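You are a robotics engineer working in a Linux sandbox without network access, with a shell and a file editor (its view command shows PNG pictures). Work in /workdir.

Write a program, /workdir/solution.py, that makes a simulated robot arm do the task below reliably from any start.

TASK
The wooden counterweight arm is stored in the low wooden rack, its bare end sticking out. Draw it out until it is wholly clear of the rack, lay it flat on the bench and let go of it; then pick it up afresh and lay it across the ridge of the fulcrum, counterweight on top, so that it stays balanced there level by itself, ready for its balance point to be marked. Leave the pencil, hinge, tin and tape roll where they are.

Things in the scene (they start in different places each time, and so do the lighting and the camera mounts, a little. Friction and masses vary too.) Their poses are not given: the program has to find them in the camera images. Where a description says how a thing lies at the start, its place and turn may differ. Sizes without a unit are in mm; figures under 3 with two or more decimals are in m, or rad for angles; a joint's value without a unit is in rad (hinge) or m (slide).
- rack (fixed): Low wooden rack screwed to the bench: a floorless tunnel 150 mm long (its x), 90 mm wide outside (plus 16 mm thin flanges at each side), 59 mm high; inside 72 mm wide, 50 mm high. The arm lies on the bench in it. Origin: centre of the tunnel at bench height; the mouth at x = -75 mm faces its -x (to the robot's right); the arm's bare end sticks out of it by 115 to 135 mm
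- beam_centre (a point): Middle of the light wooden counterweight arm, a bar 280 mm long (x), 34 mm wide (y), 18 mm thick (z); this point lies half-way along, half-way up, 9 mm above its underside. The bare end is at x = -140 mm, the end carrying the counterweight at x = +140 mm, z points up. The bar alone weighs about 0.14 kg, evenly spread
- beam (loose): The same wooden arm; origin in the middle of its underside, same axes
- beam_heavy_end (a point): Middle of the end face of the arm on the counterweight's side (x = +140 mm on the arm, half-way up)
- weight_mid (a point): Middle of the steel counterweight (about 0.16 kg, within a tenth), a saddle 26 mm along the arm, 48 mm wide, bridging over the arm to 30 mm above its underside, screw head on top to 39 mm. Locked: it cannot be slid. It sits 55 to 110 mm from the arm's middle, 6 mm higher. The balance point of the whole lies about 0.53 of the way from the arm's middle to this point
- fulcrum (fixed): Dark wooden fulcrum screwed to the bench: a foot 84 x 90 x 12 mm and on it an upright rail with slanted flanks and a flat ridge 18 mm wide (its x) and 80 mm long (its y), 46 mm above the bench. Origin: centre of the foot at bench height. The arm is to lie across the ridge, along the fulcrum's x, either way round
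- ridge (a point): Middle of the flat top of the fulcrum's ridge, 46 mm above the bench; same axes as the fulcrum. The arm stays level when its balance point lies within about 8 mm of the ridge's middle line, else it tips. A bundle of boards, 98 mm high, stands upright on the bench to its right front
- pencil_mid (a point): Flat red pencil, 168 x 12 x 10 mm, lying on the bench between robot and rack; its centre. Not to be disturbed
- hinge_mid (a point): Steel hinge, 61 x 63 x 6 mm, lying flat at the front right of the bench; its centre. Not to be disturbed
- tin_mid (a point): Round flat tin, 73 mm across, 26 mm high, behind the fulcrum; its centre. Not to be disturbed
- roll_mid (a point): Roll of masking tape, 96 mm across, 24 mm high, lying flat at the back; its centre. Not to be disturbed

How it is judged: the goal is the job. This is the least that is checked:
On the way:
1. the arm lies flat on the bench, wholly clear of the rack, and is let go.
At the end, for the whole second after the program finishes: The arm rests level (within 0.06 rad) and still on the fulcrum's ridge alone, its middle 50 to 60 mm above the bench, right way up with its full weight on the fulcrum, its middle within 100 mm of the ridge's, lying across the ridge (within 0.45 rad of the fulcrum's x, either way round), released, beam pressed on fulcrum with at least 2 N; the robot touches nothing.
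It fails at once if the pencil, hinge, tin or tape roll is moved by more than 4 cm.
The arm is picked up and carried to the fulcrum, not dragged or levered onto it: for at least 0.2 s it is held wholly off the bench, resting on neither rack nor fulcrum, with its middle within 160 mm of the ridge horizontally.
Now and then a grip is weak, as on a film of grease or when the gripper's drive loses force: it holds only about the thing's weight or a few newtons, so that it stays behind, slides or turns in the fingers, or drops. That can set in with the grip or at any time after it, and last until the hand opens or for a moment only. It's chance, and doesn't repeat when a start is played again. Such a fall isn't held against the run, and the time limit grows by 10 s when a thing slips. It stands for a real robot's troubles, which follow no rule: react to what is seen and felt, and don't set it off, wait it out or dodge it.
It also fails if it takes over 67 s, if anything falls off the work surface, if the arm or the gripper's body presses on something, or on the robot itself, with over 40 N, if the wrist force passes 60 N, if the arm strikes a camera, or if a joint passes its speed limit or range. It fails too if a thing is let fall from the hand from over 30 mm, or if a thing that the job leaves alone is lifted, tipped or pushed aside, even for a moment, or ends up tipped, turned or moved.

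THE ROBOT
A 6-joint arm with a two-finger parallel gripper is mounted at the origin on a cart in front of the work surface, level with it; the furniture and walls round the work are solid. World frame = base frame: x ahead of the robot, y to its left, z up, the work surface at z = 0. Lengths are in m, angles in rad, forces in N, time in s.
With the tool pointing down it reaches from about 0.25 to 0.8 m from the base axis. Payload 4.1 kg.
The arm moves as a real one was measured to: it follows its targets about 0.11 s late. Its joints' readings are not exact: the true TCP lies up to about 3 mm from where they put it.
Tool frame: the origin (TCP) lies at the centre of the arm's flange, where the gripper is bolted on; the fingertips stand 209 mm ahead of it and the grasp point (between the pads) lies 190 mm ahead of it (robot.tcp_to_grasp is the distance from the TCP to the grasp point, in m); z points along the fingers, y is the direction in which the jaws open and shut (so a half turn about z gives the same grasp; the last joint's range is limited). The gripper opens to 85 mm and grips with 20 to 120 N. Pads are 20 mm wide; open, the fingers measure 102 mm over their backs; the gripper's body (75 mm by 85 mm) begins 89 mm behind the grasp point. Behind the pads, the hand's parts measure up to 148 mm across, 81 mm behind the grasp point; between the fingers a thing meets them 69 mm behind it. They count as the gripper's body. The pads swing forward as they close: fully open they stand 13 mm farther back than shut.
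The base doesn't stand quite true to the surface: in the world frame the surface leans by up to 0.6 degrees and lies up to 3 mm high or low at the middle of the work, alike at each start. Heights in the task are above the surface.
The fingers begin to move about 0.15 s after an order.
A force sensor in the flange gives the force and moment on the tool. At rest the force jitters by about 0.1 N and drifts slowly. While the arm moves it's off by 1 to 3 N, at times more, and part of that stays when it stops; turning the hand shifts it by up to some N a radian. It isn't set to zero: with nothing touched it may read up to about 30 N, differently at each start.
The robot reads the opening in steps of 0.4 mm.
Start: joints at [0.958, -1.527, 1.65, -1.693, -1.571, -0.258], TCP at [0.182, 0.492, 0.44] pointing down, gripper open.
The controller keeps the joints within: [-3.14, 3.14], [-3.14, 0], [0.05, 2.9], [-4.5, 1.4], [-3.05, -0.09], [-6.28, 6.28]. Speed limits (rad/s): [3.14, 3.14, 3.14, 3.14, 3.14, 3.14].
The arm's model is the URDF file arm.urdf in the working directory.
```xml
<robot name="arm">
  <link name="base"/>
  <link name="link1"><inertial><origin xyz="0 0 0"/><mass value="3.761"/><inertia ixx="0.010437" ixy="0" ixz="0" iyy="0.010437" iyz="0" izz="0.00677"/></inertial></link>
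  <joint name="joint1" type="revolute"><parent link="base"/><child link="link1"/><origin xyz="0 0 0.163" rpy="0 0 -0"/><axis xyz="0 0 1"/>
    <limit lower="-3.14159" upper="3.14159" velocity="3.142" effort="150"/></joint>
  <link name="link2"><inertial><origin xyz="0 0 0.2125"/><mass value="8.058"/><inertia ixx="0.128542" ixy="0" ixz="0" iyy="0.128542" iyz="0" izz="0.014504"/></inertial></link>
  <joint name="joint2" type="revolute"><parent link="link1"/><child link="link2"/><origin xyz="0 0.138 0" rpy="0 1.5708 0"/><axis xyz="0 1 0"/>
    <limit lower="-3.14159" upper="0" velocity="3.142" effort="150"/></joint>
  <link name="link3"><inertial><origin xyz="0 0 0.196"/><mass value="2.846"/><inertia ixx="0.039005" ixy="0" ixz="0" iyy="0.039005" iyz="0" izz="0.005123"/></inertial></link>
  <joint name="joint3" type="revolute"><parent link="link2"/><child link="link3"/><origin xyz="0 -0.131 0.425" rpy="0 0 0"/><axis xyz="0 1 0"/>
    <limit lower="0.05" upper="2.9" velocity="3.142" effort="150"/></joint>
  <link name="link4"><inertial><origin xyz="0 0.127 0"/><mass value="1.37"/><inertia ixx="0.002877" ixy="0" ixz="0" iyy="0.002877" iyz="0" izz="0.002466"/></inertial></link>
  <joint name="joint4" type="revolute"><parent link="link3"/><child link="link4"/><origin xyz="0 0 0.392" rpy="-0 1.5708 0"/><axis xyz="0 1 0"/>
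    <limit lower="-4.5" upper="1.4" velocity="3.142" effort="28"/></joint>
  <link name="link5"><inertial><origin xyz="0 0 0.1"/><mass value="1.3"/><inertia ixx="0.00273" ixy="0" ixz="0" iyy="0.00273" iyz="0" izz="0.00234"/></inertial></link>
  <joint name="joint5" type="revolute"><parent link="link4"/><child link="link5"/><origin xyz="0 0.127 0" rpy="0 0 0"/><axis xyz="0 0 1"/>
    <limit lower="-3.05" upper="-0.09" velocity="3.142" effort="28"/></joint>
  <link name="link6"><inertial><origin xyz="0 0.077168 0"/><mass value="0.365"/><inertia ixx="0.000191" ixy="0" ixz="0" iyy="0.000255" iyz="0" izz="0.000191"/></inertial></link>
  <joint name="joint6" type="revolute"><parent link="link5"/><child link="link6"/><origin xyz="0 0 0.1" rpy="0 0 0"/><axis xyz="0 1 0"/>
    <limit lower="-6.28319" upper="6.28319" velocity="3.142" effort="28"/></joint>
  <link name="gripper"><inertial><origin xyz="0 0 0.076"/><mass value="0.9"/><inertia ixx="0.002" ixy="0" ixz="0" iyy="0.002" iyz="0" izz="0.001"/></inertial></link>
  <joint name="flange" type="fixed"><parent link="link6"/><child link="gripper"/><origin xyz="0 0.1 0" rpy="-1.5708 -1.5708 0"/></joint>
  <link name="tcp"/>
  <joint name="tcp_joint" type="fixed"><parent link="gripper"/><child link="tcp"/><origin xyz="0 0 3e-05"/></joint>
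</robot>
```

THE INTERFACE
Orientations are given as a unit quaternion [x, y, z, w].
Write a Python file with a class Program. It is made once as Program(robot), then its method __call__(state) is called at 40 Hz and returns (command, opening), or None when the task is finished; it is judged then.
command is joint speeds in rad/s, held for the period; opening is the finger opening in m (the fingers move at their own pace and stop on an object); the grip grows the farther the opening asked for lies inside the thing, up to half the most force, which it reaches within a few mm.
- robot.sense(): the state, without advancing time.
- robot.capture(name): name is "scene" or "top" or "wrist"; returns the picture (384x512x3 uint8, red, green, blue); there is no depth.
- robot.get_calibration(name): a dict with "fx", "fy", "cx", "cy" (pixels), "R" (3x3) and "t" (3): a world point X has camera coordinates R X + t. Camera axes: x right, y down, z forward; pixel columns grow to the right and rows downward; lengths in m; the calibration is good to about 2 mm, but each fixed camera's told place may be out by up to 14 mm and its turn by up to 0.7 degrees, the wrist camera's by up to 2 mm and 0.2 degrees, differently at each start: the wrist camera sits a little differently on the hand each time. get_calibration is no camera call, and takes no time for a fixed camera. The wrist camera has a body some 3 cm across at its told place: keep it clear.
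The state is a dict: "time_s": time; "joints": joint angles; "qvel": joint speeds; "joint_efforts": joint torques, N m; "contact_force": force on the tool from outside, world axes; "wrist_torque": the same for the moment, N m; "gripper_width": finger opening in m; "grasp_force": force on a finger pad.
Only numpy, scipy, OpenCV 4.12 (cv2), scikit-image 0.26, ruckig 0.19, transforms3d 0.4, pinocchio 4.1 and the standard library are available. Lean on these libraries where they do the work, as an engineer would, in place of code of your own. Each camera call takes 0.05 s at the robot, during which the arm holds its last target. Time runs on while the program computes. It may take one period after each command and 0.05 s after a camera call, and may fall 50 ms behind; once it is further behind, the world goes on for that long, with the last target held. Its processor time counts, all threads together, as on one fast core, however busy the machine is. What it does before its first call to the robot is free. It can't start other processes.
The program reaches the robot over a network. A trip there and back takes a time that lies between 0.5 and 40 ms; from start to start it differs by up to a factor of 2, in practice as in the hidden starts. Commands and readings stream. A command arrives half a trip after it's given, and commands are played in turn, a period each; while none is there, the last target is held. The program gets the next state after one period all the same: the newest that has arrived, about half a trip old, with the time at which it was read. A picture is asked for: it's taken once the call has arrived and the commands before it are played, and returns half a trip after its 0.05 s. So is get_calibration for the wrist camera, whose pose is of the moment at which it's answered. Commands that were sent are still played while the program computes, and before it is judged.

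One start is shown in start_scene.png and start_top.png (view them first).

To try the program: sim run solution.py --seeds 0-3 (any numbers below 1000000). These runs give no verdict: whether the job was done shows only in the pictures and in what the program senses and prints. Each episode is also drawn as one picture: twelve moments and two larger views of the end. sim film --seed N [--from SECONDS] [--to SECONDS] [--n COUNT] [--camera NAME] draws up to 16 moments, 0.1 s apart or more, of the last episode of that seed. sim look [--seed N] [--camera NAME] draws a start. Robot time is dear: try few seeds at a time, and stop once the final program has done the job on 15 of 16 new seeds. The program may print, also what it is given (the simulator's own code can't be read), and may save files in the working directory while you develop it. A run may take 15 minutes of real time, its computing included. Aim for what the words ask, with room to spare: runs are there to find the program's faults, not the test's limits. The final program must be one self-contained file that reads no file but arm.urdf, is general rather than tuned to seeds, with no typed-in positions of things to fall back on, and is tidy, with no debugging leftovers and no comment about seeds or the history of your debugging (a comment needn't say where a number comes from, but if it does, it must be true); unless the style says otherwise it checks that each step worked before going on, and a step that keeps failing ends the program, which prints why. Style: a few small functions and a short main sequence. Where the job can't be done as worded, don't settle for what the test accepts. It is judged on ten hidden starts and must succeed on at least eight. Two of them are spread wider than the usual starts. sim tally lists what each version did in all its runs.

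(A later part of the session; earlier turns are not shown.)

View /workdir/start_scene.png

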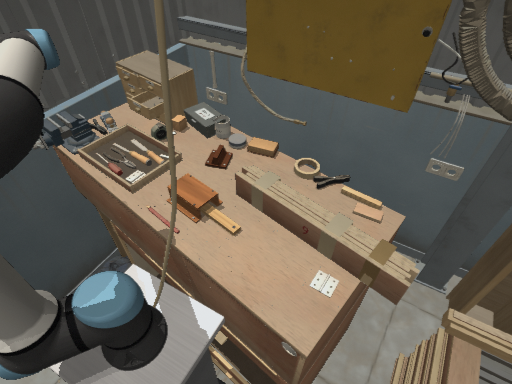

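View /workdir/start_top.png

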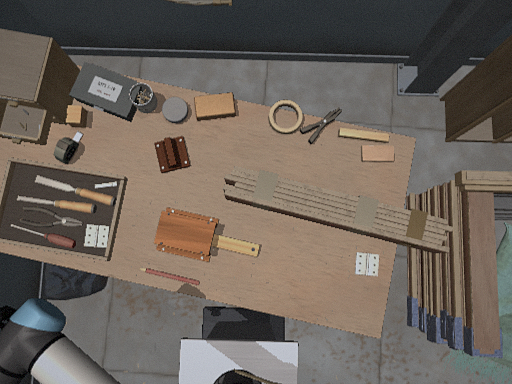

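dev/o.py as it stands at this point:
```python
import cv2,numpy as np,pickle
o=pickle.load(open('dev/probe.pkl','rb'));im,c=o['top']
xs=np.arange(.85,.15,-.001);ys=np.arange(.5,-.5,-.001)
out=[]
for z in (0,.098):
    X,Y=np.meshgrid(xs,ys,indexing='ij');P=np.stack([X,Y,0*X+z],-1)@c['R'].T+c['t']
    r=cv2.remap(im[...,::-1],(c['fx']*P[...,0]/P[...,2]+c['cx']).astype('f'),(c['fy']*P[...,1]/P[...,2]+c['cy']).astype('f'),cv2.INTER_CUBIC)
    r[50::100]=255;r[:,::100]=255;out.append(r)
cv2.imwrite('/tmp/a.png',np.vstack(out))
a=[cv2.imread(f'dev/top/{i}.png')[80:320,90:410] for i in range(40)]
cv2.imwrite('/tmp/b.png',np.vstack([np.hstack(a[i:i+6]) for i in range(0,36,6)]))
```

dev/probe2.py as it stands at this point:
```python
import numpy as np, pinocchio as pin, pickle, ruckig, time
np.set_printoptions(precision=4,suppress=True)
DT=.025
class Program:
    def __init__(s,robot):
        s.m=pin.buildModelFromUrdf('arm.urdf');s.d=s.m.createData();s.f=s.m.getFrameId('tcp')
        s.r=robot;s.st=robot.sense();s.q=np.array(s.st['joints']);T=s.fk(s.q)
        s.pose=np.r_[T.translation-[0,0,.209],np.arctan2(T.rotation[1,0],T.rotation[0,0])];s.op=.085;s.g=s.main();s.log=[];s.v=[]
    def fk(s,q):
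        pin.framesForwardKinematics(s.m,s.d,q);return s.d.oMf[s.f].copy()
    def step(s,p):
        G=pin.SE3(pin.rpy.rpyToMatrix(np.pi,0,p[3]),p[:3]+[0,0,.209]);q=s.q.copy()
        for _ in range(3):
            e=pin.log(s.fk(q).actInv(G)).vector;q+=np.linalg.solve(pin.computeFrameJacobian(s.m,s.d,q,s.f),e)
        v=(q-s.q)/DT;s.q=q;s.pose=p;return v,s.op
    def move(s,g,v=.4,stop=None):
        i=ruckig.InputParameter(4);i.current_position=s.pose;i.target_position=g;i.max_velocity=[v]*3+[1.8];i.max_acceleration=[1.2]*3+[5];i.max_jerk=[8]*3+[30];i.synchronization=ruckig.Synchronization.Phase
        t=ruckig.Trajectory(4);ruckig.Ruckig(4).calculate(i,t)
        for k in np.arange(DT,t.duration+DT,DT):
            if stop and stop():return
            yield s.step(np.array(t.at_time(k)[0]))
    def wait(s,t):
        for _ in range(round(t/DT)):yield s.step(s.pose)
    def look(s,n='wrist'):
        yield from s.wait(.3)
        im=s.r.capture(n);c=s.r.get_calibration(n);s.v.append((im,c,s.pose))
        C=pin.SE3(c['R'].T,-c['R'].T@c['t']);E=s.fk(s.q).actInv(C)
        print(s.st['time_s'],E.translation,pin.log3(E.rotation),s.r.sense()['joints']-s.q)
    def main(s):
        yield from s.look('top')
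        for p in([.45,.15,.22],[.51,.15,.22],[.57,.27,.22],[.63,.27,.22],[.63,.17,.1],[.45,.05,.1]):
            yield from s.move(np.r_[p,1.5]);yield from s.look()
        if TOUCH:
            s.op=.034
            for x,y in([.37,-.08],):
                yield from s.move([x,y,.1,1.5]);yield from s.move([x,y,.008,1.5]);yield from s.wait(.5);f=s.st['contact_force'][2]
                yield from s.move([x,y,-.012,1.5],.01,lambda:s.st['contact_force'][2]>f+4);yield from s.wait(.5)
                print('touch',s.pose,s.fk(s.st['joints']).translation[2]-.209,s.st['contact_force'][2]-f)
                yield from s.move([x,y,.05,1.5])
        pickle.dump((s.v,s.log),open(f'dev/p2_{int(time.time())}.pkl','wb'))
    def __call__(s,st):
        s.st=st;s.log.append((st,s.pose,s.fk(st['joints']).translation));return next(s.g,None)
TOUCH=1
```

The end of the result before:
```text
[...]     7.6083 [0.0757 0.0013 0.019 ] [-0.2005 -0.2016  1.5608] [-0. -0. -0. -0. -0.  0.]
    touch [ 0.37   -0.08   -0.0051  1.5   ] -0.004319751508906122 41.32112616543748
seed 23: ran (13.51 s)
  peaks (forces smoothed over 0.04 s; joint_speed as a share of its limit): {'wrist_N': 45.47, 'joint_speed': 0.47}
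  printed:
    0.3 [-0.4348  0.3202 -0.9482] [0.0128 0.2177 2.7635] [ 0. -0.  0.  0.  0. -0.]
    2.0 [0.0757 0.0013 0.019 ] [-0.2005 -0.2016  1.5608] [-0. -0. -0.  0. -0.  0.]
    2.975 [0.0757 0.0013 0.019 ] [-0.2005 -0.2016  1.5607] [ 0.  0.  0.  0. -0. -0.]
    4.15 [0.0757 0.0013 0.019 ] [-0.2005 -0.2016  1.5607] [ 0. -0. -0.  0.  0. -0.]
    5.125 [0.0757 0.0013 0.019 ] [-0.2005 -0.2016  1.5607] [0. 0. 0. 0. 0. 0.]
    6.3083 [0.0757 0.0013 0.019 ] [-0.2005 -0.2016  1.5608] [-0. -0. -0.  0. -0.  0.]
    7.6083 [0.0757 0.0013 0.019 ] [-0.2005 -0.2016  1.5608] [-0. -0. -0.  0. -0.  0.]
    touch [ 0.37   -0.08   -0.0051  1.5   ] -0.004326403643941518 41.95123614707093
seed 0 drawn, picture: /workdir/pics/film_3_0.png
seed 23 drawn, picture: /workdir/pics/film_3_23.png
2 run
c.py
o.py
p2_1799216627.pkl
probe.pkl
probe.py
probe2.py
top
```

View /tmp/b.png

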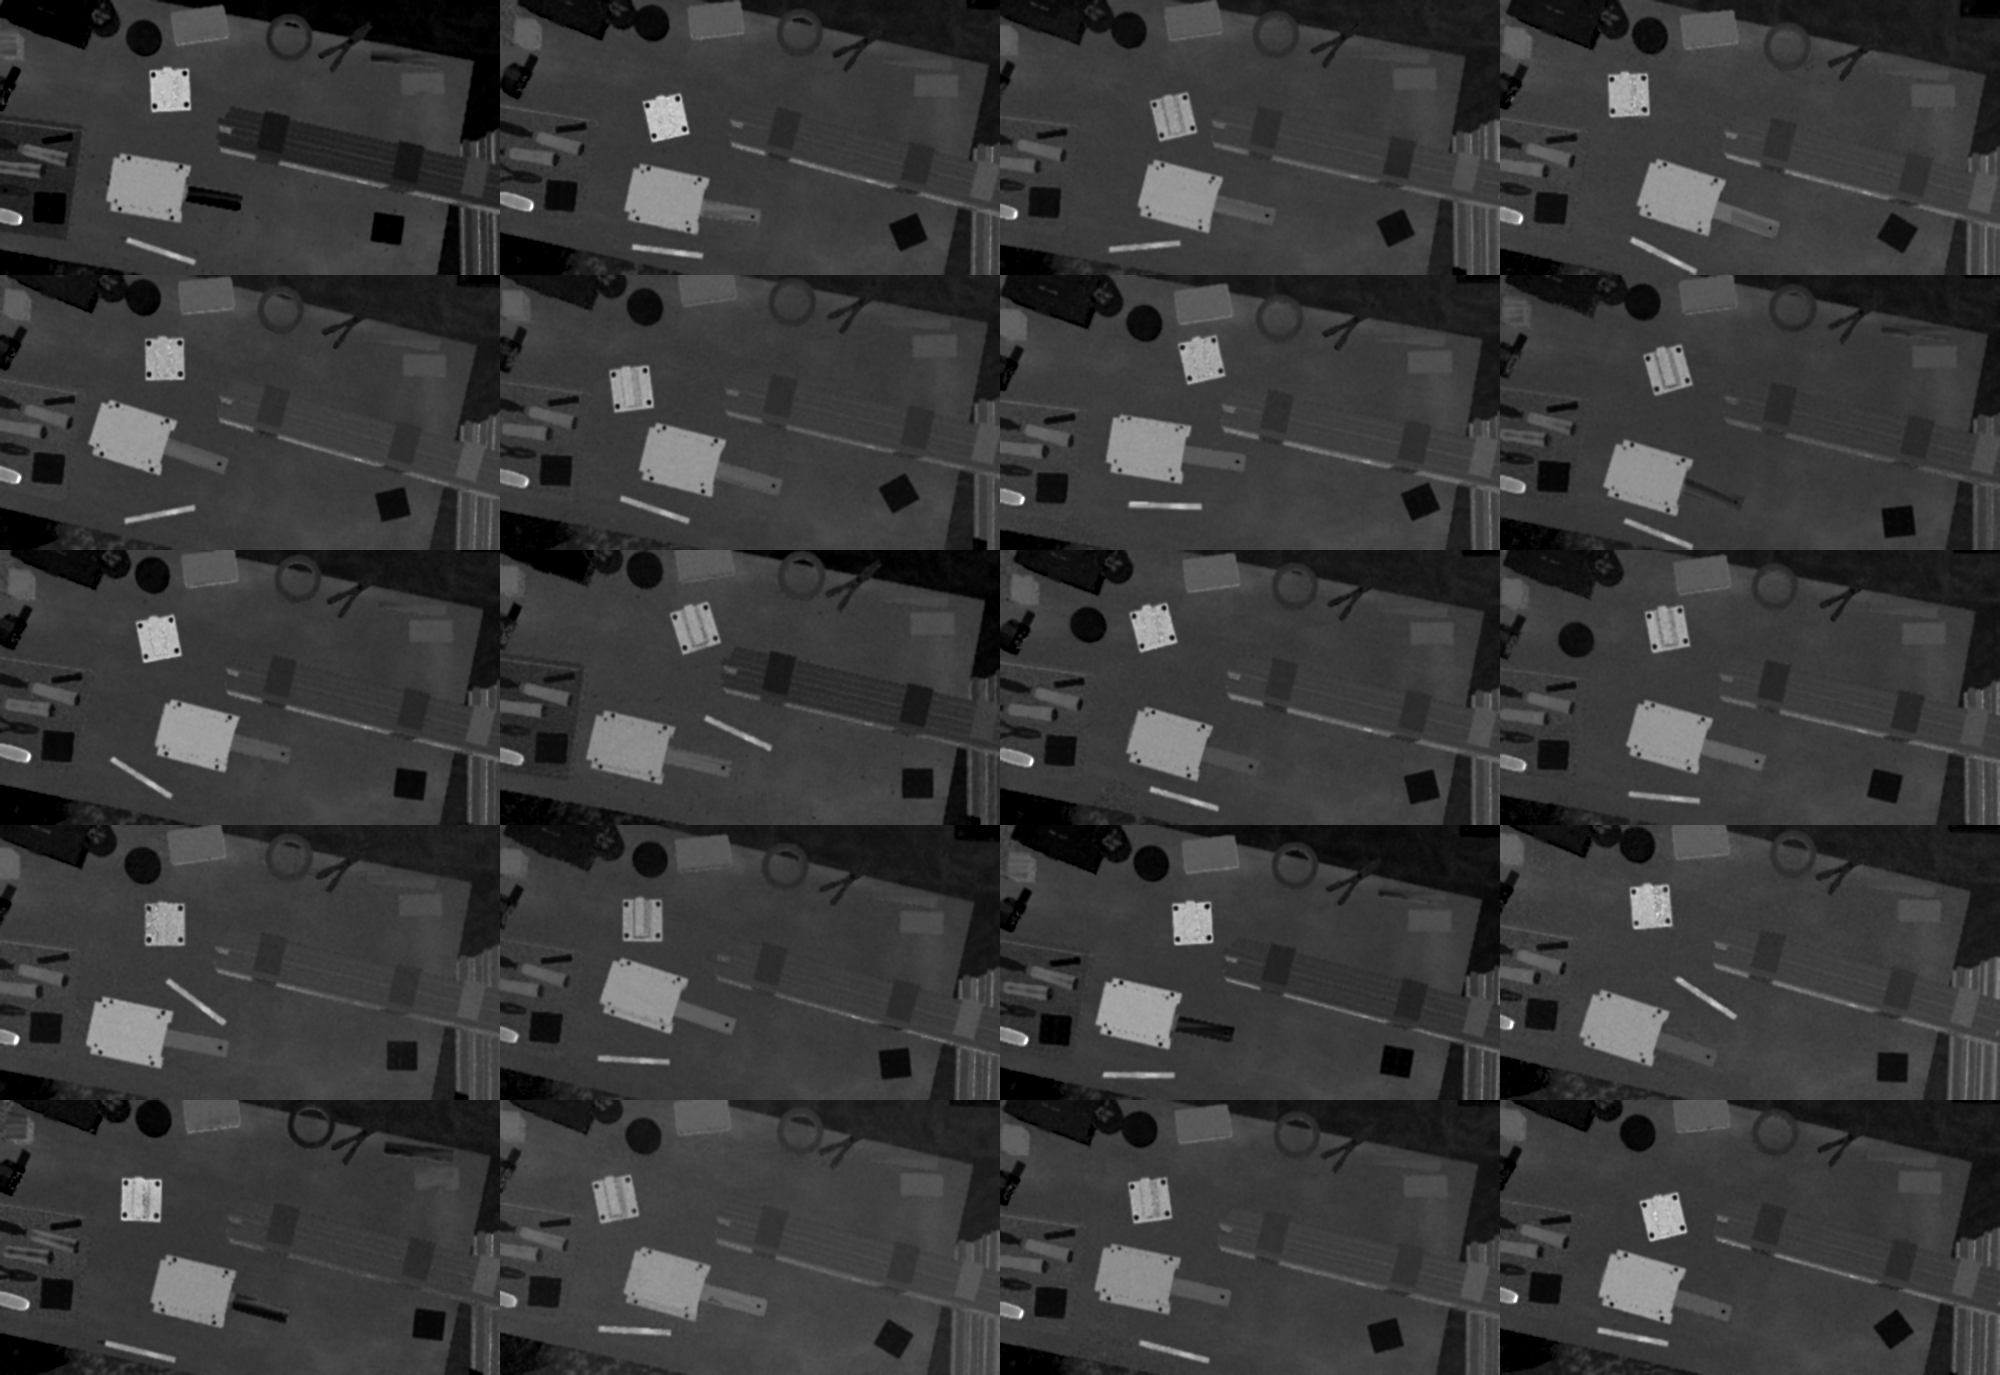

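```bash
cd /workdir; cat > dev/s.py <<'E'
import cv2,numpy as np,pickle,glob,time
np.set_printoptions(precision=4,suppress=True,linewidth=150)
v,log=pickle.load(open(glob.glob('dev/p2_*')[0],'rb'))
for st,p,t in log[-80:-25:2]:print(round(st['time_s'],3),round(p[2],4),round(t[2]-.209,4),st['contact_force'],st['wrist_torque'],st['gripper_width'])
for st,p,t in log[0:200:6]:print(round(st['time_s'],3),p,st['contact_force'],st['wrist_torque'])
def stereo(a,b):
    (ia,ca,_),(ib,cb,_)=a,b
    K=np.array([[ca['fx'],0,ca['cx']],[0,ca['fy'],ca['cy']],[0,0,1]]);R=cb['R']@ca['R'].T;T=cb['t']-R@ca['t']
    R1,R2,P1,P2,Q,*_=cv2.stereoRectify(K,None,K,None,(512,384),R,T)
    A=cv2.warpPerspective(ia,P1[:,:3]@R1@np.linalg.inv(K),(512,384));B=cv2.warpPerspective(ib,P2[:,:3]@R2@np.linalg.inv(K),(512,384))
    t=time.process_time()
    d=cv2.StereoSGBM_create(40,64,7,P1=600,P2=4000,disp12MaxDiff=1,uniquenessRatio=8,speckleWindowSize=100,speckleRange=1).compute(A,B).astype('f')/16
    print(T,time.process_time()-t)
    X=(cv2.reprojectImageTo3D(d,Q)@R1-ca['t'])@ca['R']
    im=cv2.applyColorMap(np.clip((X[...,2]+.01)*2000,0,255).astype('u1'),cv2.COLORMAP_TURBO);im[d<40]=0
    P=X[(d>=40)&(abs(X[...,2])<.007)];c=np.linalg.lstsq(np.c_[P[:,:2]-[.5,.1],np.ones(len(P))],P[:,2])[0];print(c,P[:,2].std())
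    return im
a=[x[0][...,::-1] for x in v[1:]]
cv2.imwrite('/tmp/a.png',np.vstack([np.hstack([a[0],a[1],stereo(v[1],v[2])]),np.hstack([a[2],a[3],stereo(v[3],v[4])]),np.hstack([a[4],a[5],v[0][0][...,::-1]])]))
E
python3 dev/s.py
```

View /tmp/a.png

```text
10.233 0.0034 0.0044 [-17.2962  13.008   -1.0907] [-0.0392 -0.1447 -0.3533] 0.033968
10.283 0.0029 0.0039 [-17.8433  12.5418  -1.863 ] [-0.044  -0.1519 -0.3146] 0.033968
10.333 0.0024 0.0034 [-17.728   11.7339  -2.0444] [-0.053  -0.1666 -0.3269] 0.033968
10.383 0.0019 0.0029 [-18.1058  12.8634  -1.7509] [-0.0662 -0.142  -0.3242] 0.033968
10.433 0.0014 0.0024 [-17.8744  13.5613  -2.2006] [-0.0691 -0.1548 -0.3471] 0.033968
10.483 0.0009 0.0019 [-17.9647  13.4042  -1.5659] [-0.053  -0.1349 -0.3623] 0.033968
10.533 0.0004 0.0014 [-18.3136  12.6741  -1.3777] [-0.0708 -0.1347 -0.3264] 0.033968
10.583 -0.0001 0.0009 [-18.4443  12.4636  -1.6026] [-0.0543 -0.1467 -0.3229] 0.033968
10.633 -0.0006 0.0004 [-18.4007  12.7923  -1.6237] [-0.0492 -0.1367 -0.3121] 0.033968
10.683 -0.0011 -0.0001 [-18.5241  12.6905  -1.1318] [-0.0624 -0.1498 -0.3089] 0.033968
10.733 -0.0016 -0.0006 [-18.8112  12.8905  -1.6014] [-0.0746 -0.1347 -0.3423] 0.033968
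10.783 -0.0021 -0.0011 [-18.9933  12.6113  -2.0229] [-0.0458 -0.1482 -0.3208] 0.033968
10.833 -0.0026 -0.0016 [-18.1923  12.5094  -2.2736] [-0.0523 -0.169  -0.3105] 0.033968
10.883 -0.0031 -0.0021 [-17.5422  12.0165  -1.685 ] [-0.0415 -0.1275 -0.3031] 0.033968
10.933 -0.0036 -0.0026 [-18.0879  12.7488  -1.7564] [-0.0588 -0.1409 -0.3336] 0.033968
10.983 -0.0041 -0.0031 [-17.6308  12.3533  -2.5305] [-0.0807 -0.1457 -0.3252] 0.033968
11.033 -0.0046 -0.0036 [-17.8699  12.7789  -1.7431] [-0.0466 -0.1471 -0.3283] 0.033968
11.083 -0.0051 -0.0041 [-20.0672  13.7121   8.7068] [ 0.4739  0.6933 -0.3322] 0.033968
11.133 -0.0051 -0.0043 [-29.2599  19.6053  32.2243] [ 2.2769  3.6619 -0.3565] 0.033968
11.183 -0.0051 -0.0043 [-32.6823  21.571   39.0899] [ 2.7793  4.6359 -0.3376] 0.033968
11.233 -0.0051 -0.0043 [-33.0993  21.8513  40.5772] [ 2.8819  4.9219 -0.3646] 0.033968
11.283 -0.0051 -0.0043 [-33.1779  21.9103  40.5792] [ 2.8953  4.9686 -0.3761] 0.033968
11.333 -0.0051 -0.0043 [-33.3719  21.7119  40.7606] [ 2.9038  4.9875 -0.3552] 0.033968
11.383 -0.0051 -0.0043 [-33.0495  21.8543  40.6376] [ 2.891   4.9856 -0.3562] 0.033968
11.433 -0.0051 -0.0043 [-33.1133  21.78    40.4817] [ 2.8922  4.9847 -0.3696] 0.033968
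11.483 -0.0051 -0.0043 [-33.2158  22.0284  40.4648] [ 2.8779  4.9839 -0.3597] 0.033968
11.533 -0.0051 -0.0043 [-33.1042  21.9855  40.6216] [ 2.8613  4.9757 -0.3697] 0.033968
11.583 -0.0051 -0.0043 [-32.9738  21.8601  40.4439] [ 2.8783  4.98   -0.3683] 0.033968
0.0 [0.1824 0.4923 0.2306 1.216 ] [-17.4934  10.7207  -1.8739] [-0.0863 -0.1482 -0.0682]
0.15 [0.1824 0.4923 0.2306 1.216 ] [-17.5864  10.645   -1.9583] [-0.0848 -0.1472 -0.073 ]
0.3 [0.1824 0.4923 0.2306 1.216 ] [-17.4035  10.5794  -1.7851] [-0.0775 -0.1575 -0.0654]
0.5 [0.1859 0.4878 0.2305 1.2197] [-19.0343  11.2912  -1.5541] [-0.0205 -0.0943 -0.0527]
0.65 [0.207  0.4608 0.2297 1.2421] [-20.1771  13.1017  -2.0186] [ 0.0868 -0.0002 -0.1022]
0.8 [0.2476 0.4089 0.2281 1.2852] [-20.1809  12.1203  -2.341 ] [ 0.0735 -0.05   -0.0961]
0.95 [0.2944 0.349  0.2262 1.3349] [-18.1115  11.5978  -1.4128] [-0.0556 -0.1273 -0.1744]
1.1 [0.3414 0.289  0.2243 1.3847] [-17.77    11.1516  -1.9832] [-0.0745 -0.152  -0.2132]
1.25 [0.3882 0.2291 0.2225 1.4344] [-18.1893  12.599    0.1206] [-0.0786 -0.148  -0.2532]
1.4 [0.4276 0.1786 0.2209 1.4762] [-19.2113  11.3294  -1.4526] [-0.1882 -0.2403 -0.319 ]
1.55 [0.4472 0.1536 0.2201 1.497 ] [-16.3419  10.5749  -0.0674] [-0.2572 -0.2935 -0.3232]
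1.7 [0.45 0.15 0.22 1.5 ] [-18.8774  12.4695  -0.8106] [-0.179  -0.2283 -0.3527]
1.85 [0.45 0.15 0.22 1.5 ] [-18.9596  12.8907  -2.2976] [-0.0911 -0.1646 -0.3514]
2.0 [0.45 0.15 0.22 1.5 ] [-18.6728  12.8987  -2.1313] [-0.0633 -0.1688 -0.3395]
2.2 [0.4545 0.15   0.22   1.5   ] [-19.5304  12.4026  -2.0657] [-0.0628 -0.0782 -0.3257]
2.35 [0.4779 0.15   0.22   1.5   ] [-20.0944  12.7389  -2.3385] [-0.0833 -0.0602 -0.3175]
2.5 [0.5033 0.15   0.22   1.5   ] [-18.7385  13.3993  -1.9364] [-0.0618 -0.2013 -0.3572]
2.65 [0.51 0.15 0.22 1.5 ] [-17.3704  12.9812  -2.4944] [-0.0741 -0.3144 -0.3215]
2.8 [0.51 0.15 0.22 1.5 ] [-18.2365  12.5229  -1.5681] [-0.0577 -0.1606 -0.3299]
2.95 [0.51 0.15 0.22 1.5 ] [-18.9886  12.607   -1.9515] [-0.0661 -0.1557 -0.3197]
3.15 [0.5113 0.1526 0.22   1.5   ] [-19.3865  12.0733  -2.0454] [-0.1101 -0.1391 -0.3001]
3.3 [0.5226 0.1751 0.22   1.5   ] [-19.643   10.5049  -1.5379] [-0.2279 -0.0578 -0.2979]
3.45 [0.5437 0.2175 0.22   1.5   ] [-18.8759  12.243   -2.4088] [-0.1578 -0.0829 -0.3199]
3.6 [0.5627 0.2554 0.22   1.5   ] [-18.5679  11.4979  -1.4002] [ 0.0382 -0.1884 -0.3035]
3.75 [0.5697 0.2694 0.22   1.5   ] [-19.2265  13.818   -2.3563] [ 0.1334 -0.261  -0.3119]
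3.9 [0.57 0.27 0.22 1.5 ] [-18.3337  12.2689  -1.9721] [-0.0214 -0.1736 -0.3175]
4.05 [0.57 0.27 0.22 1.5 ] [-18.1739  12.3939  -1.2583] [-0.0784 -0.1421 -0.3052]
4.25 [0.5702 0.27   0.22   1.5   ] [-17.9632  12.4444  -1.3751] [-0.0576 -0.1293 -0.3265]
4.4 [0.5804 0.27   0.22   1.5   ] [-19.9012  12.2542  -1.897 ] [-0.0637 -0.0364 -0.3139]
4.55 [0.6075 0.27   0.22   1.5   ] [-19.1412  13.1126  -1.2169] [-0.0721 -0.0579 -0.3334]
4.7 [0.6276 0.27   0.22   1.5   ] [-17.6003  12.9104  -2.2084] [-0.0534 -0.2843 -0.3305]
4.85 [0.63 0.27 0.22 1.5 ] [-18.7508  12.8471  -1.941 ] [-0.065  -0.2241 -0.3125]
5.0 [0.63 0.27 0.22 1.5 ] [-18.8621  13.1349  -1.5359] [-0.0717 -0.1454 -0.3365]
5.208 [0.63 0.27 0.22 1.5 ] [-18.8255  12.7779  -1.818 ] [-0.0647 -0.1441 -0.3224]
[-0.0598  0.0041  0.0011] 0.05471288000000002
[-0.01    0.0054  0.0008] 0.002023361629712093
[-0.0599  0.0041  0.0011] 0.02616236999999999
[-0.0079  0.0029  0.0015] 0.0018712720714575287
```

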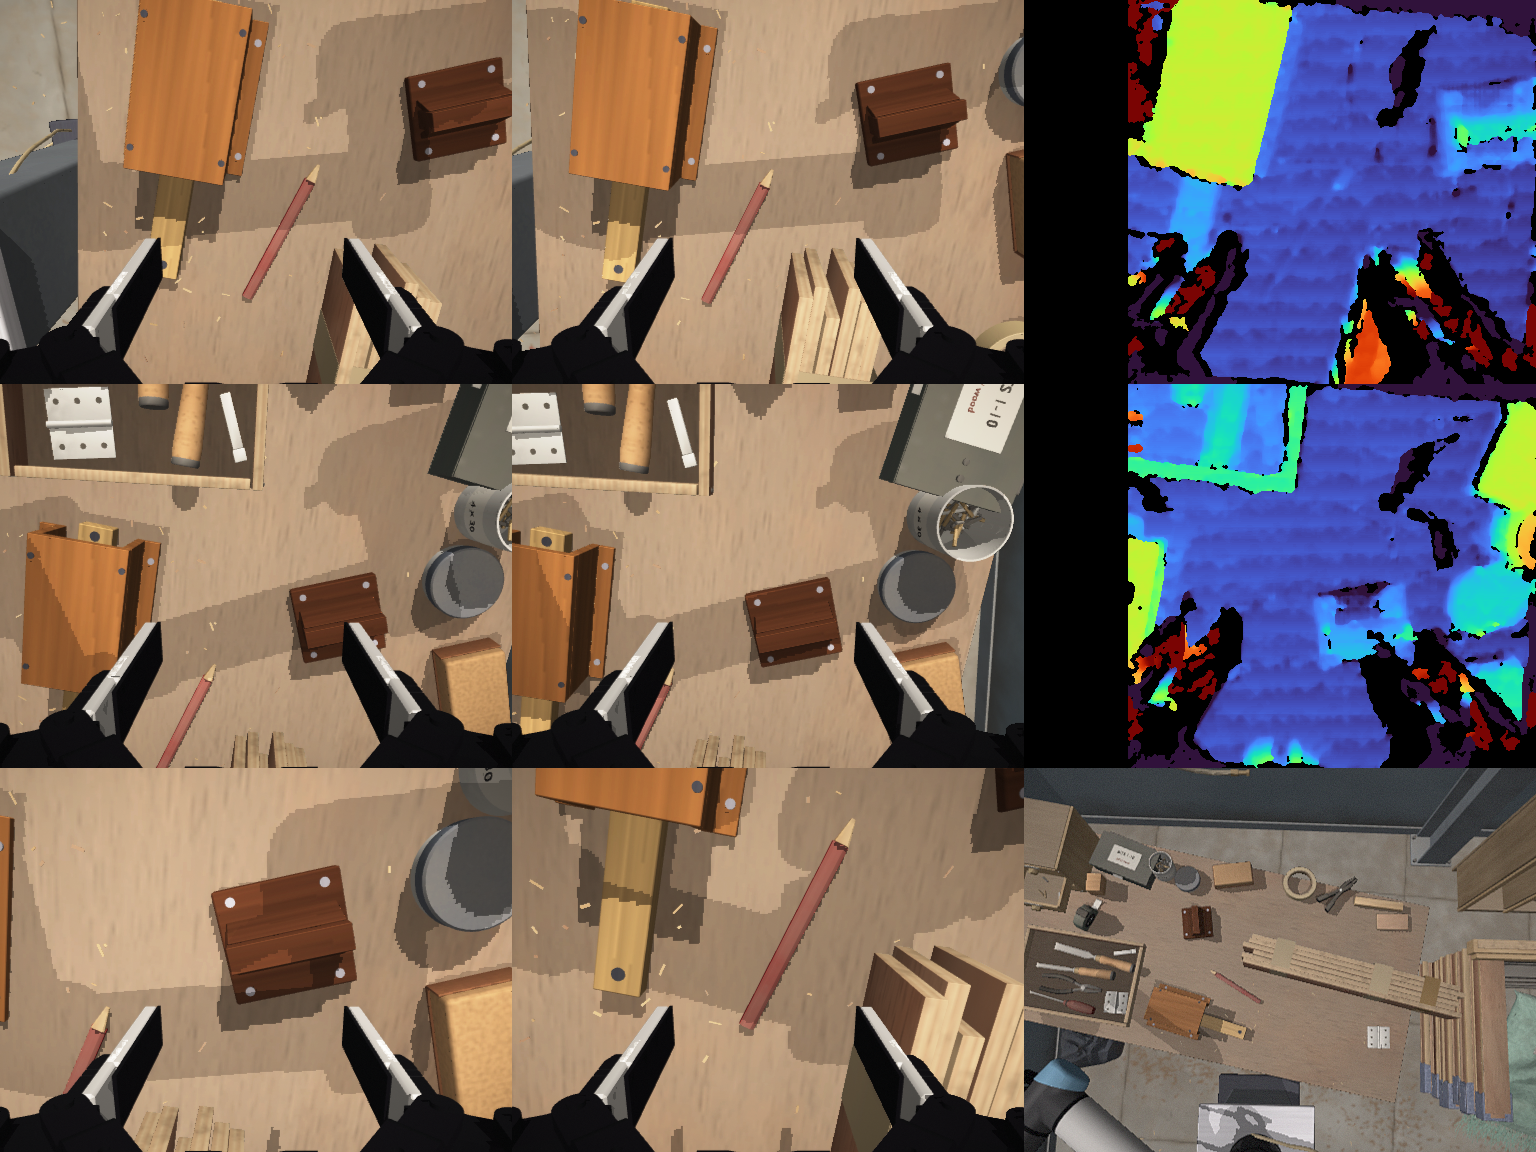

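```bash
cd /workdir; python3 - <<'E'
s=open('dev/probe2.py').read()
a=s.index("    def main");b=s.index("    def __call__")
s=s[:a]+'''    def main(s):
        yield from s.look('top')
        for p in([.44,.0,.22],[.50,.0,.22]):
            yield from s.move(np.r_[p,1.57]);yield from s.look()
        yield from s.move([.29,-.19,.3,.46])
        for o in(.085,.05,.034):
            s.op=o;yield from s.wait(.4);yield from s.look('scene');yield from s.look()
        pickle.dump((s.v,s.log),open(f'dev/p3.pkl','wb'))
'''+s[b:]
open('dev/probe3.py','w').write(s)
E
sim run dev/probe3.py --seeds 1 | head -3
cat > dev/g.py <<'E'
import cv2,numpy as np,pickle
v,log=pickle.load(open('dev/p3.pkl','rb'))
out=[]
for im,c,p in v[3::2]:
    Z,Y=np.meshgrid(np.arange(.2,-.02,-1/3000),np.arange(-.1,.1,1/3000),indexing='ij')
    P=(p[:3]+np.stack([np.sin(p[3])*Y,-np.cos(p[3])*Y,Z],-1))@c['R'].T+c['t']
    r=cv2.remap(im[...,::-1],(c['fx']*P[...,0]/P[...,2]+c['cx']).astype('f'),(c['fy']*P[...,1]/P[...,2]+c['cy']).astype('f'),cv2.INTER_CUBIC)
    r=(255*(r/255)**.6).astype('u1');r[::60]=(0,255,0);r[:,::60]=(0,255,0);out.append(r)
cv2.imwrite('/tmp/a.png',np.hstack(out))
cv2.imwrite('/tmp/b.png',np.vstack([np.hstack([v[i][0] for i in k]) for k in((1,2,3),(4,6,8))])[...,::-1])
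E
python3 dev/g.py
```

View /tmp/a.png

View /tmp/b.png

```text
seed 1: ran (9.16 s)
  peaks (forces smoothed over 0.04 s; joint_speed as a share of its limit): {'wrist_N': 1.68, 'joint_speed': 0.47}
  printed:
```

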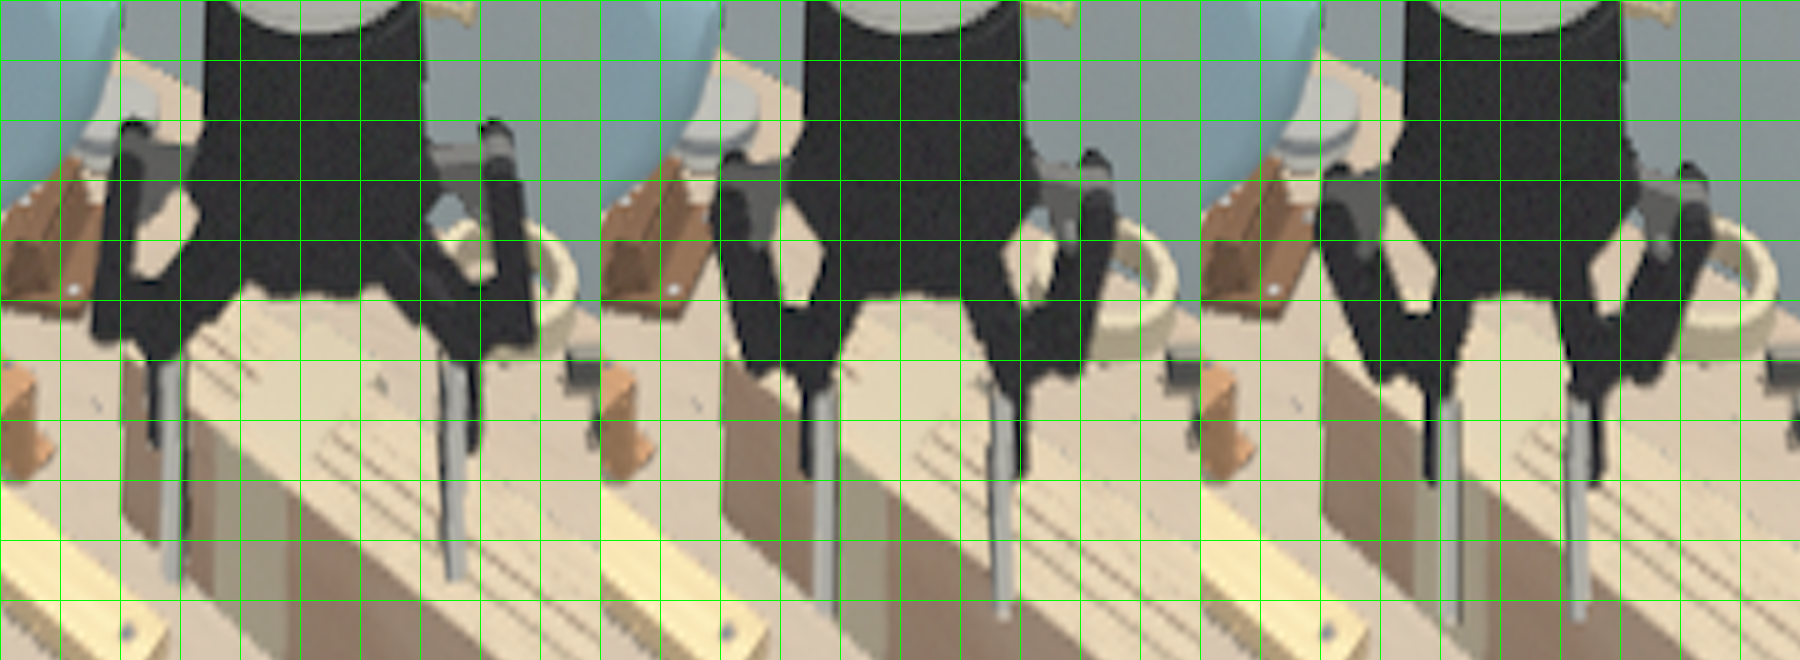

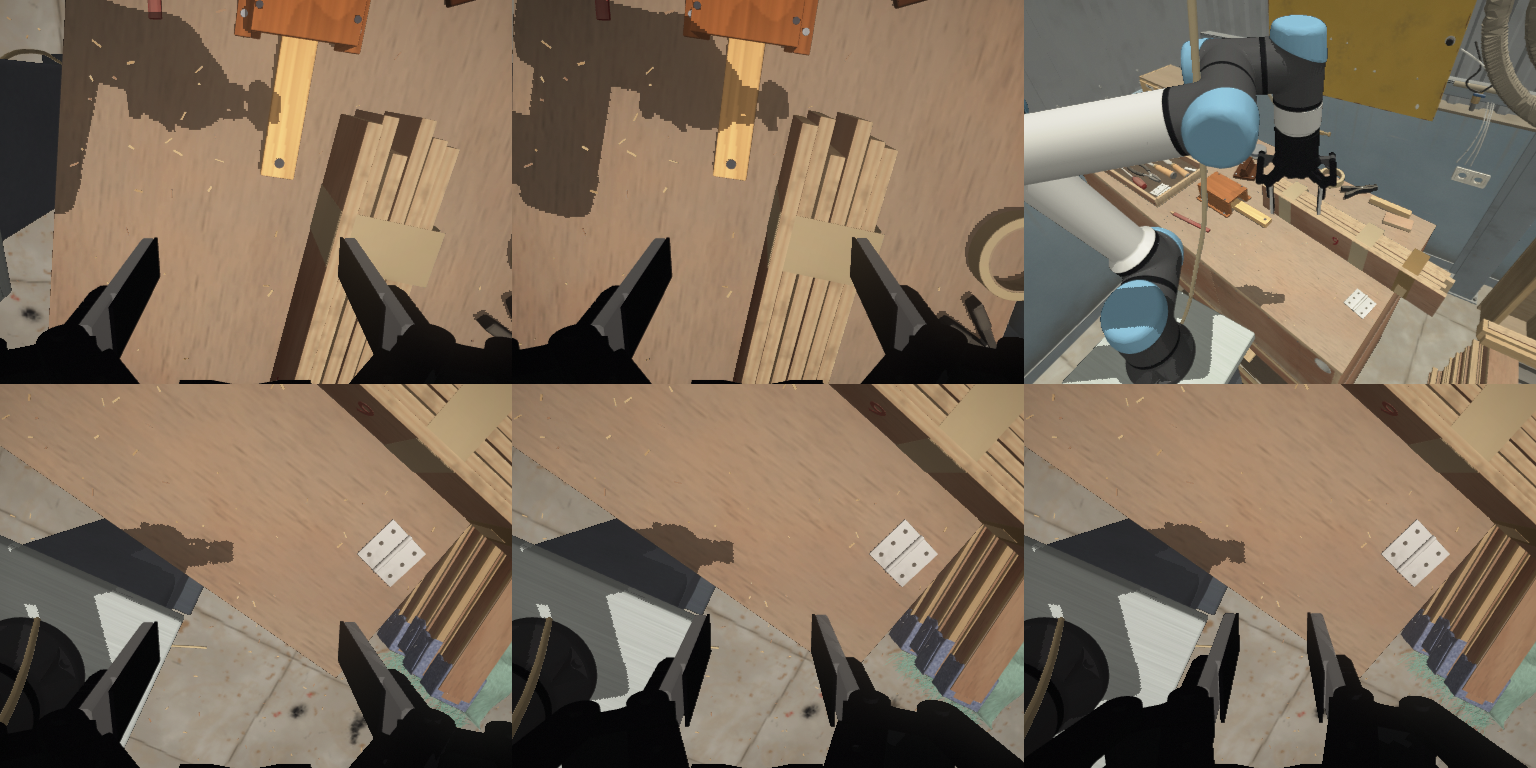

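```bash
cd /workdir; cat > dev/m.py <<'E'
import cv2,numpy as np,pickle,glob
np.set_printoptions(precision=1,suppress=True,linewidth=150)
v=pickle.load(open(glob.glob('dev/p2_*')[0],'rb'))[0];w=pickle.load(open('dev/p3.pkl','rb'))[0]
out=[]
for im,c,p in v[1:]+w[1:3]:
    L=np.log(cv2.GaussianBlur(im.astype('f'),(0,0),.7)+4);r=L[...,0]-L[...,2];md=np.median(r[:230])
    m=(r<md-.25).astype('u1');out.append(np.dstack([np.clip(r*150+60,0,255).astype('u1')]*2+[m*255]))
    n,l,s,ce=cv2.connectedComponentsWithStats(m);print(p*1000,md)
    for k in range(1,n):
        if 15<s[k,4]<400:
            o=-c['R'].T@c['t'];d=c['R'].T@[(ce[k,0]-c['cx'])/c['fx'],(ce[k,1]-c['cy'])/c['fy'],1]
            print('  ',ce[k],s[k,4],round(float(r[l==k].min()),2),*[1000*(o+d*(z-o[2])/d[2]) for z in(.012,.018,.059)])
cv2.imwrite('/tmp/a.png',np.vstack([np.hstack(out[:4]),np.hstack(out[4:])]))
E
python3 dev/m.py
```

View /tmp/a.png

```text
[ 450.  150.  220. 1500.] 0.39527726
   [143.5  13.2] 28 -0.05 [361.  299.6  12. ] [362.4 298.5  18. ] [372.3 290.9  59. ]
   [242.2  32.6] 23 -0.04 [450.4 276.6  12. ] [450.5 275.8  18. ] [451.2 270.5  59. ]
   [257.5  42.5] 32 0.01 [464.  266.9  12. ] [463.9 266.3  18. ] [463.2 262.   59. ]
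   [490.8  68.5] 37 0.02 [683.8 228.2  12. ] [680.4 228.1  18. ] [657.  227.8  59. ]
   [421.2  83.7] 36 0.02 [618.4 218.7  12. ] [615.9 218.8  18. ] [599.3 219.5  59. ]
   [494.9 136.5] 33 0.02 [693.1 162.8  12. ] [689.6 163.8  18. ] [665.2 170.2  59. ]
   [129.2 146.6] 19 -0.03 [329.6 178.3  12. ] [331.5 179.   18. ] [344.6 183.8  59. ]
   [428.2 150.6] 35 0.02 [627.7 153.3  12. ] [625.2 154.4  18. ] [607.5 161.8  59. ]
   [237.7 156. ] 24 0.02 [437.  161.3  12. ] [437.3 162.2  18. ] [439.3 168.8  59. ]
   [220.6 163.1] 17 -0.05 [419.2 155.3  12. ] [419.8 156.3  18. ] [423.6 163.5  59. ]
[ 510.  150.  220. 1500.] 0.3981576
   [70.2 19.6] 28 -0.05 [352.6 299.   12. ] [355.1 297.9  18. ] [372.  290.3  59. ]
   [169.5  39. ] 24 -0.05 [442.2 275.8  12. ] [443.3 275.   18. ] [451.  269.8  59. ]
   [194.6  48.4] 30 0.01 [464.7 265.9  12. ] [465.5 265.3  18. ] [470.9 261.1  59. ]
   [427.2  73.9] 38 0.02 [683.7 227.4  12. ] [681.2 227.4  18. ] [664.  227.2  59. ]
   [358.6  89.1] 35 0.02 [618.4 218.   12. ] [616.8 218.1  18. ] [606.3 218.9  59. ]
   [433.9 141.7] 33 0.02 [693.  161.9  12. ] [690.3 162.9  18. ] [672.2 169.4  59. ]
   [ 61.8 152.2] 19 -0.04 [321.4 177.5  12. ] [324.3 178.2  18. ] [344.4 183.2  59. ]
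   [368.3 155.7] 33 0.02 [627.9 152.4  12. ] [626.2 153.5  18. ] [614.7 161.   59. ]
   [179.  160.7] 24 0.02 [437.6 160.6  12. ] [438.8 161.6  18. ] [446.9 168.3  59. ]
   [153.5 168.5] 16 -0.04 [410.9 154.5  12. ] [412.5 155.6  18. ] [423.4 162.9  59. ]
   [105.9 268.8] 38 -0.05 [344.8  48.4  12. ] [347.4  51.1  18. ] [365.1  69.3  59. ]
[ 570.  270.  220. 1500.] 0.3991804
   [155.9  21.5] 97 0.11 [491.5 411.8  12. ] [492.8 410.8  18. ] [501.5 403.9  59. ]
   [509.3  42. ] 57 0.12 [819.2 370.8  12. ] [815.6 370.4  18. ] [790.6 367.8  59. ]
   [195.9  80.4] 21 0.11 [522.8 357.   12. ] [523.6 356.8  18. ] [529.2 355.6  59. ]
   [ 94.4 152.1] 54 -0.05 [413.9 295.3  12. ] [416.4 296.   18. ] [433.1 301.2  59. ]
   [ 30. 171.] 21 -0.05 [345.4 280.7  12. ] [348.9 281.7  18. ] [372.7 288.4  59. ]
   [150.1 177. ] 22 0.02 [466.3 266.   12. ] [468.  267.2  18. ] [479.3 275.4  59. ]
   [121. 187.] 21 -0.04 [435.1 257.7  12. ] [437.2 259.   18. ] [451.8 268.   59. ]
   [365.5 200.5] 32 0.02 [685.2 225.7  12. ] [683.5 227.5  18. ] [672.3 239.9  59. ]
   [302.4 213.4] 30 0.02 [619.5 216.4  12. ] [618.9 218.3  18. ] [614.4 231.6  59. ]
   [509.7 293.6] 207 -0.13 [843.7 107.8  12. ] [839.7 111.4  18. ] [812.2 135.9  59. ]
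   [313.3 270.4] 27 0.03 [628.8 150.8  12. ] [628.  153.7  18. ] [622.6 173.8  59. ]
[ 630.  270.  220. 1500.] 0.38717318
   [494.8   1. ] 17 0.12 [862.8 407.3  12. ] [859.4 406.4  18. ] [836.1 400.   59. ]
   [96.  27.1] 60 0.1 [495.3 410.9  12. ] [497.4 409.9  18. ] [512.  403.2  59. ]
   [132.7  86.1] 19 0.1 [521.7 356.   12. ] [523.4 355.9  18. ] [535.2 354.8  59. ]
   [447.4 125.2] 28 0.11 [825.6 297.3  12. ] [822.7 298.   18. ] [803.2 303.   59. ]
   [ 34.  157.2] 53 -0.06 [412.5 294.5  12. ] [415.9 295.2  18. ] [439.  300.5  59. ]
   [ 92.7 181.9] 24 0.02 [467. 265.  12.] [469.5 266.3  18. ] [487.  274.5  59. ]
   [ 55.1 192.6] 17 -0.05 [426.5 256.5  12. ] [429.7 257.9  18. ] [451.3 267.   59. ]
   [307.5 205.1] 27 0.02 [685.1 225.   12. ] [684.4 226.8  18. ] [679.4 239.2  59. ]
   [244.8 218.1] 24 0.02 [619.2 215.4  12. ] [619.5 217.3  18. ] [621.3 230.7  59. ]
   [318.1 262.8] 24 0.02 [694.3 159.3  12. ] [693.4 162.1  18. ] [687.5 181.3  59. ]
   [258.  274.7] 22 0.02 [628.7 149.8  12. ] [628.8 152.8  18. ] [629.7 172.9  59. ]
   [ 84.5 277.6] 18 0.02 [439.8 159.7  12. ] [442.8 162.5  18. ] [463.  181.6  59. ]
[ 630.  170.  100. 1500.] 0.38178277
   [510.1   3.6] 25 0.11 [804.5 286.4  12. ] [800.9 285.5  18. ] [776.1 279.5  59. ]
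   [488.    5.5] 17 0.08 [790.5 286.3  12. ] [787.2 285.4  18. ] [764.5 279.4  59. ]
   [487.7  11.2] 26 0.08 [790.5 282.9  12. ] [787.2 282.1  18. ] [764.5 276.6  59. ]
   [ 0.8 78.2] 16 0.02 [469.  264.1  12. ] [472.6 263.7  18. ] [497.3 260.9  59. ]
   [324.3 113.5] 74 0.01 [684.3 225.7  12. ] [683.3 226.1  18. ] [676.2 229.   59. ]
   [229.6 134.2] 70 0.01 [618.6 216.2  12. ] [618.9 216.8  18. ] [621.6 221.1  59. ]
   [339.5 204.7] 64 0.02 [693.6 160.   12. ] [692.4 161.8  18. ] [684.  174.4  59. ]
   [249.9 223. ] 62 0.02 [627.9 150.5  12. ] [628.1 152.6  18. ] [629.4 166.6  59. ]
[ 450.   50.  100. 1500.] 0.39700866
   [184.7  18.5] 76 -0.06 [416.  172.3  12. ] [416.8 171.2  18. ] [422.8 164.3  59. ]
   [509.7  24.8] 35 0.02 [625.4 153.7  12. ] [621.8 153.1  18. ] [596.9 148.9  59. ]
   [217.9  35.6] 75 0.01 [436.3 160.5  12. ] [436.8 159.7  18. ] [439.8 154.6  59. ]
   [105.5 205.9] 114 -0.06 [344.4  50.9  12. ] [346.8  52.5  18. ] [363.3  63.5  59. ]
[ 440.   -0.  220. 1570.] 0.39720845
   [259.    3.8] 23 0.08 [447.1 150.9  12. ] [447.  149.8  18. ] [446.4 142.1  59. ]
   [243.4  12.8] 33 0.03 [432.8 143.4  12. ] [432.9 142.4  18. ] [433.8 135.4  59. ]
   [357.4  18.9] 19 0.08 [538.1 138.1  12. ] [536.6 137.2  18. ] [526.7 130.7  59. ]
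   [46.1 40.3] 96 0.14 [248.  119.6  12. ] [250.9 119.   18. ] [270.8 114.5  59. ]
   [40.1 37.7] 21 0.14 [242.6 121.9  12. ] [245.6 121.2  18. ] [266.1 116.4  59. ]
   [57.3 55.8] 51 -0.06 [256.7 105.8  12. ] [259.5 105.4  18. ] [278.5 102.3  59. ]
   [278.9 162.9] 41 0.08 [467.7   3.3  12. ] [467.3   4.4  18. ] [464.6  11.9  59. ]
   [ 28.6 312.9] 32 0.11 [ 190.8 -166.5   12. ] [ 194.6 -162.9   18. ] [ 220.4 -137.9   59. ]
   [357.7 381.4] 44 0.06 [ 564.6 -256.7   12. ] [ 562.8 -251.7   18. ] [ 550.1 -217.4   59. ]
   [199.1 382.1] 112 -0.12 [ 378.3 -257.7   12. ] [ 379.2 -252.7   18. ] [ 385.7 -218.4   59. ]
   [289.8 382.1] 111 -0.13 [ 484.9 -257.7   12. ] [ 484.2 -252.6   18. ] [ 479.7 -218.3   59. ]
[ 500.    0.  220. 1570.] 0.40412712
   [184.6   4.8] 25 0.04 [439.  150.2  12. ] [439.9 149.1  18. ] [446.3 141.4  59. ]
   [283.8  20. ] 21 0.08 [530.1 137.2  12. ] [529.7 136.2  18. ] [526.7 129.9  59. ]
   [293.4  31.4] 30 0.04 [539.2 127.4  12. ] [538.6 126.6  18. ] [534.7 121.3  59. ]
   [218.7 163.9] 48 0.03 [466.9   2.3  12. ] [467.5   3.4  18. ] [471.  11.  59.]
   [199.1 382.1] 114 -0.13 [ 438.3 -257.7   12. ] [ 439.2 -252.7   18. ] [ 445.7 -218.3   59. ]
   [290.  382.1] 110 -0.11 [ 545.1 -257.6   12. ] [ 544.5 -252.6   18. ] [ 540.  -218.3   59. ]
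```

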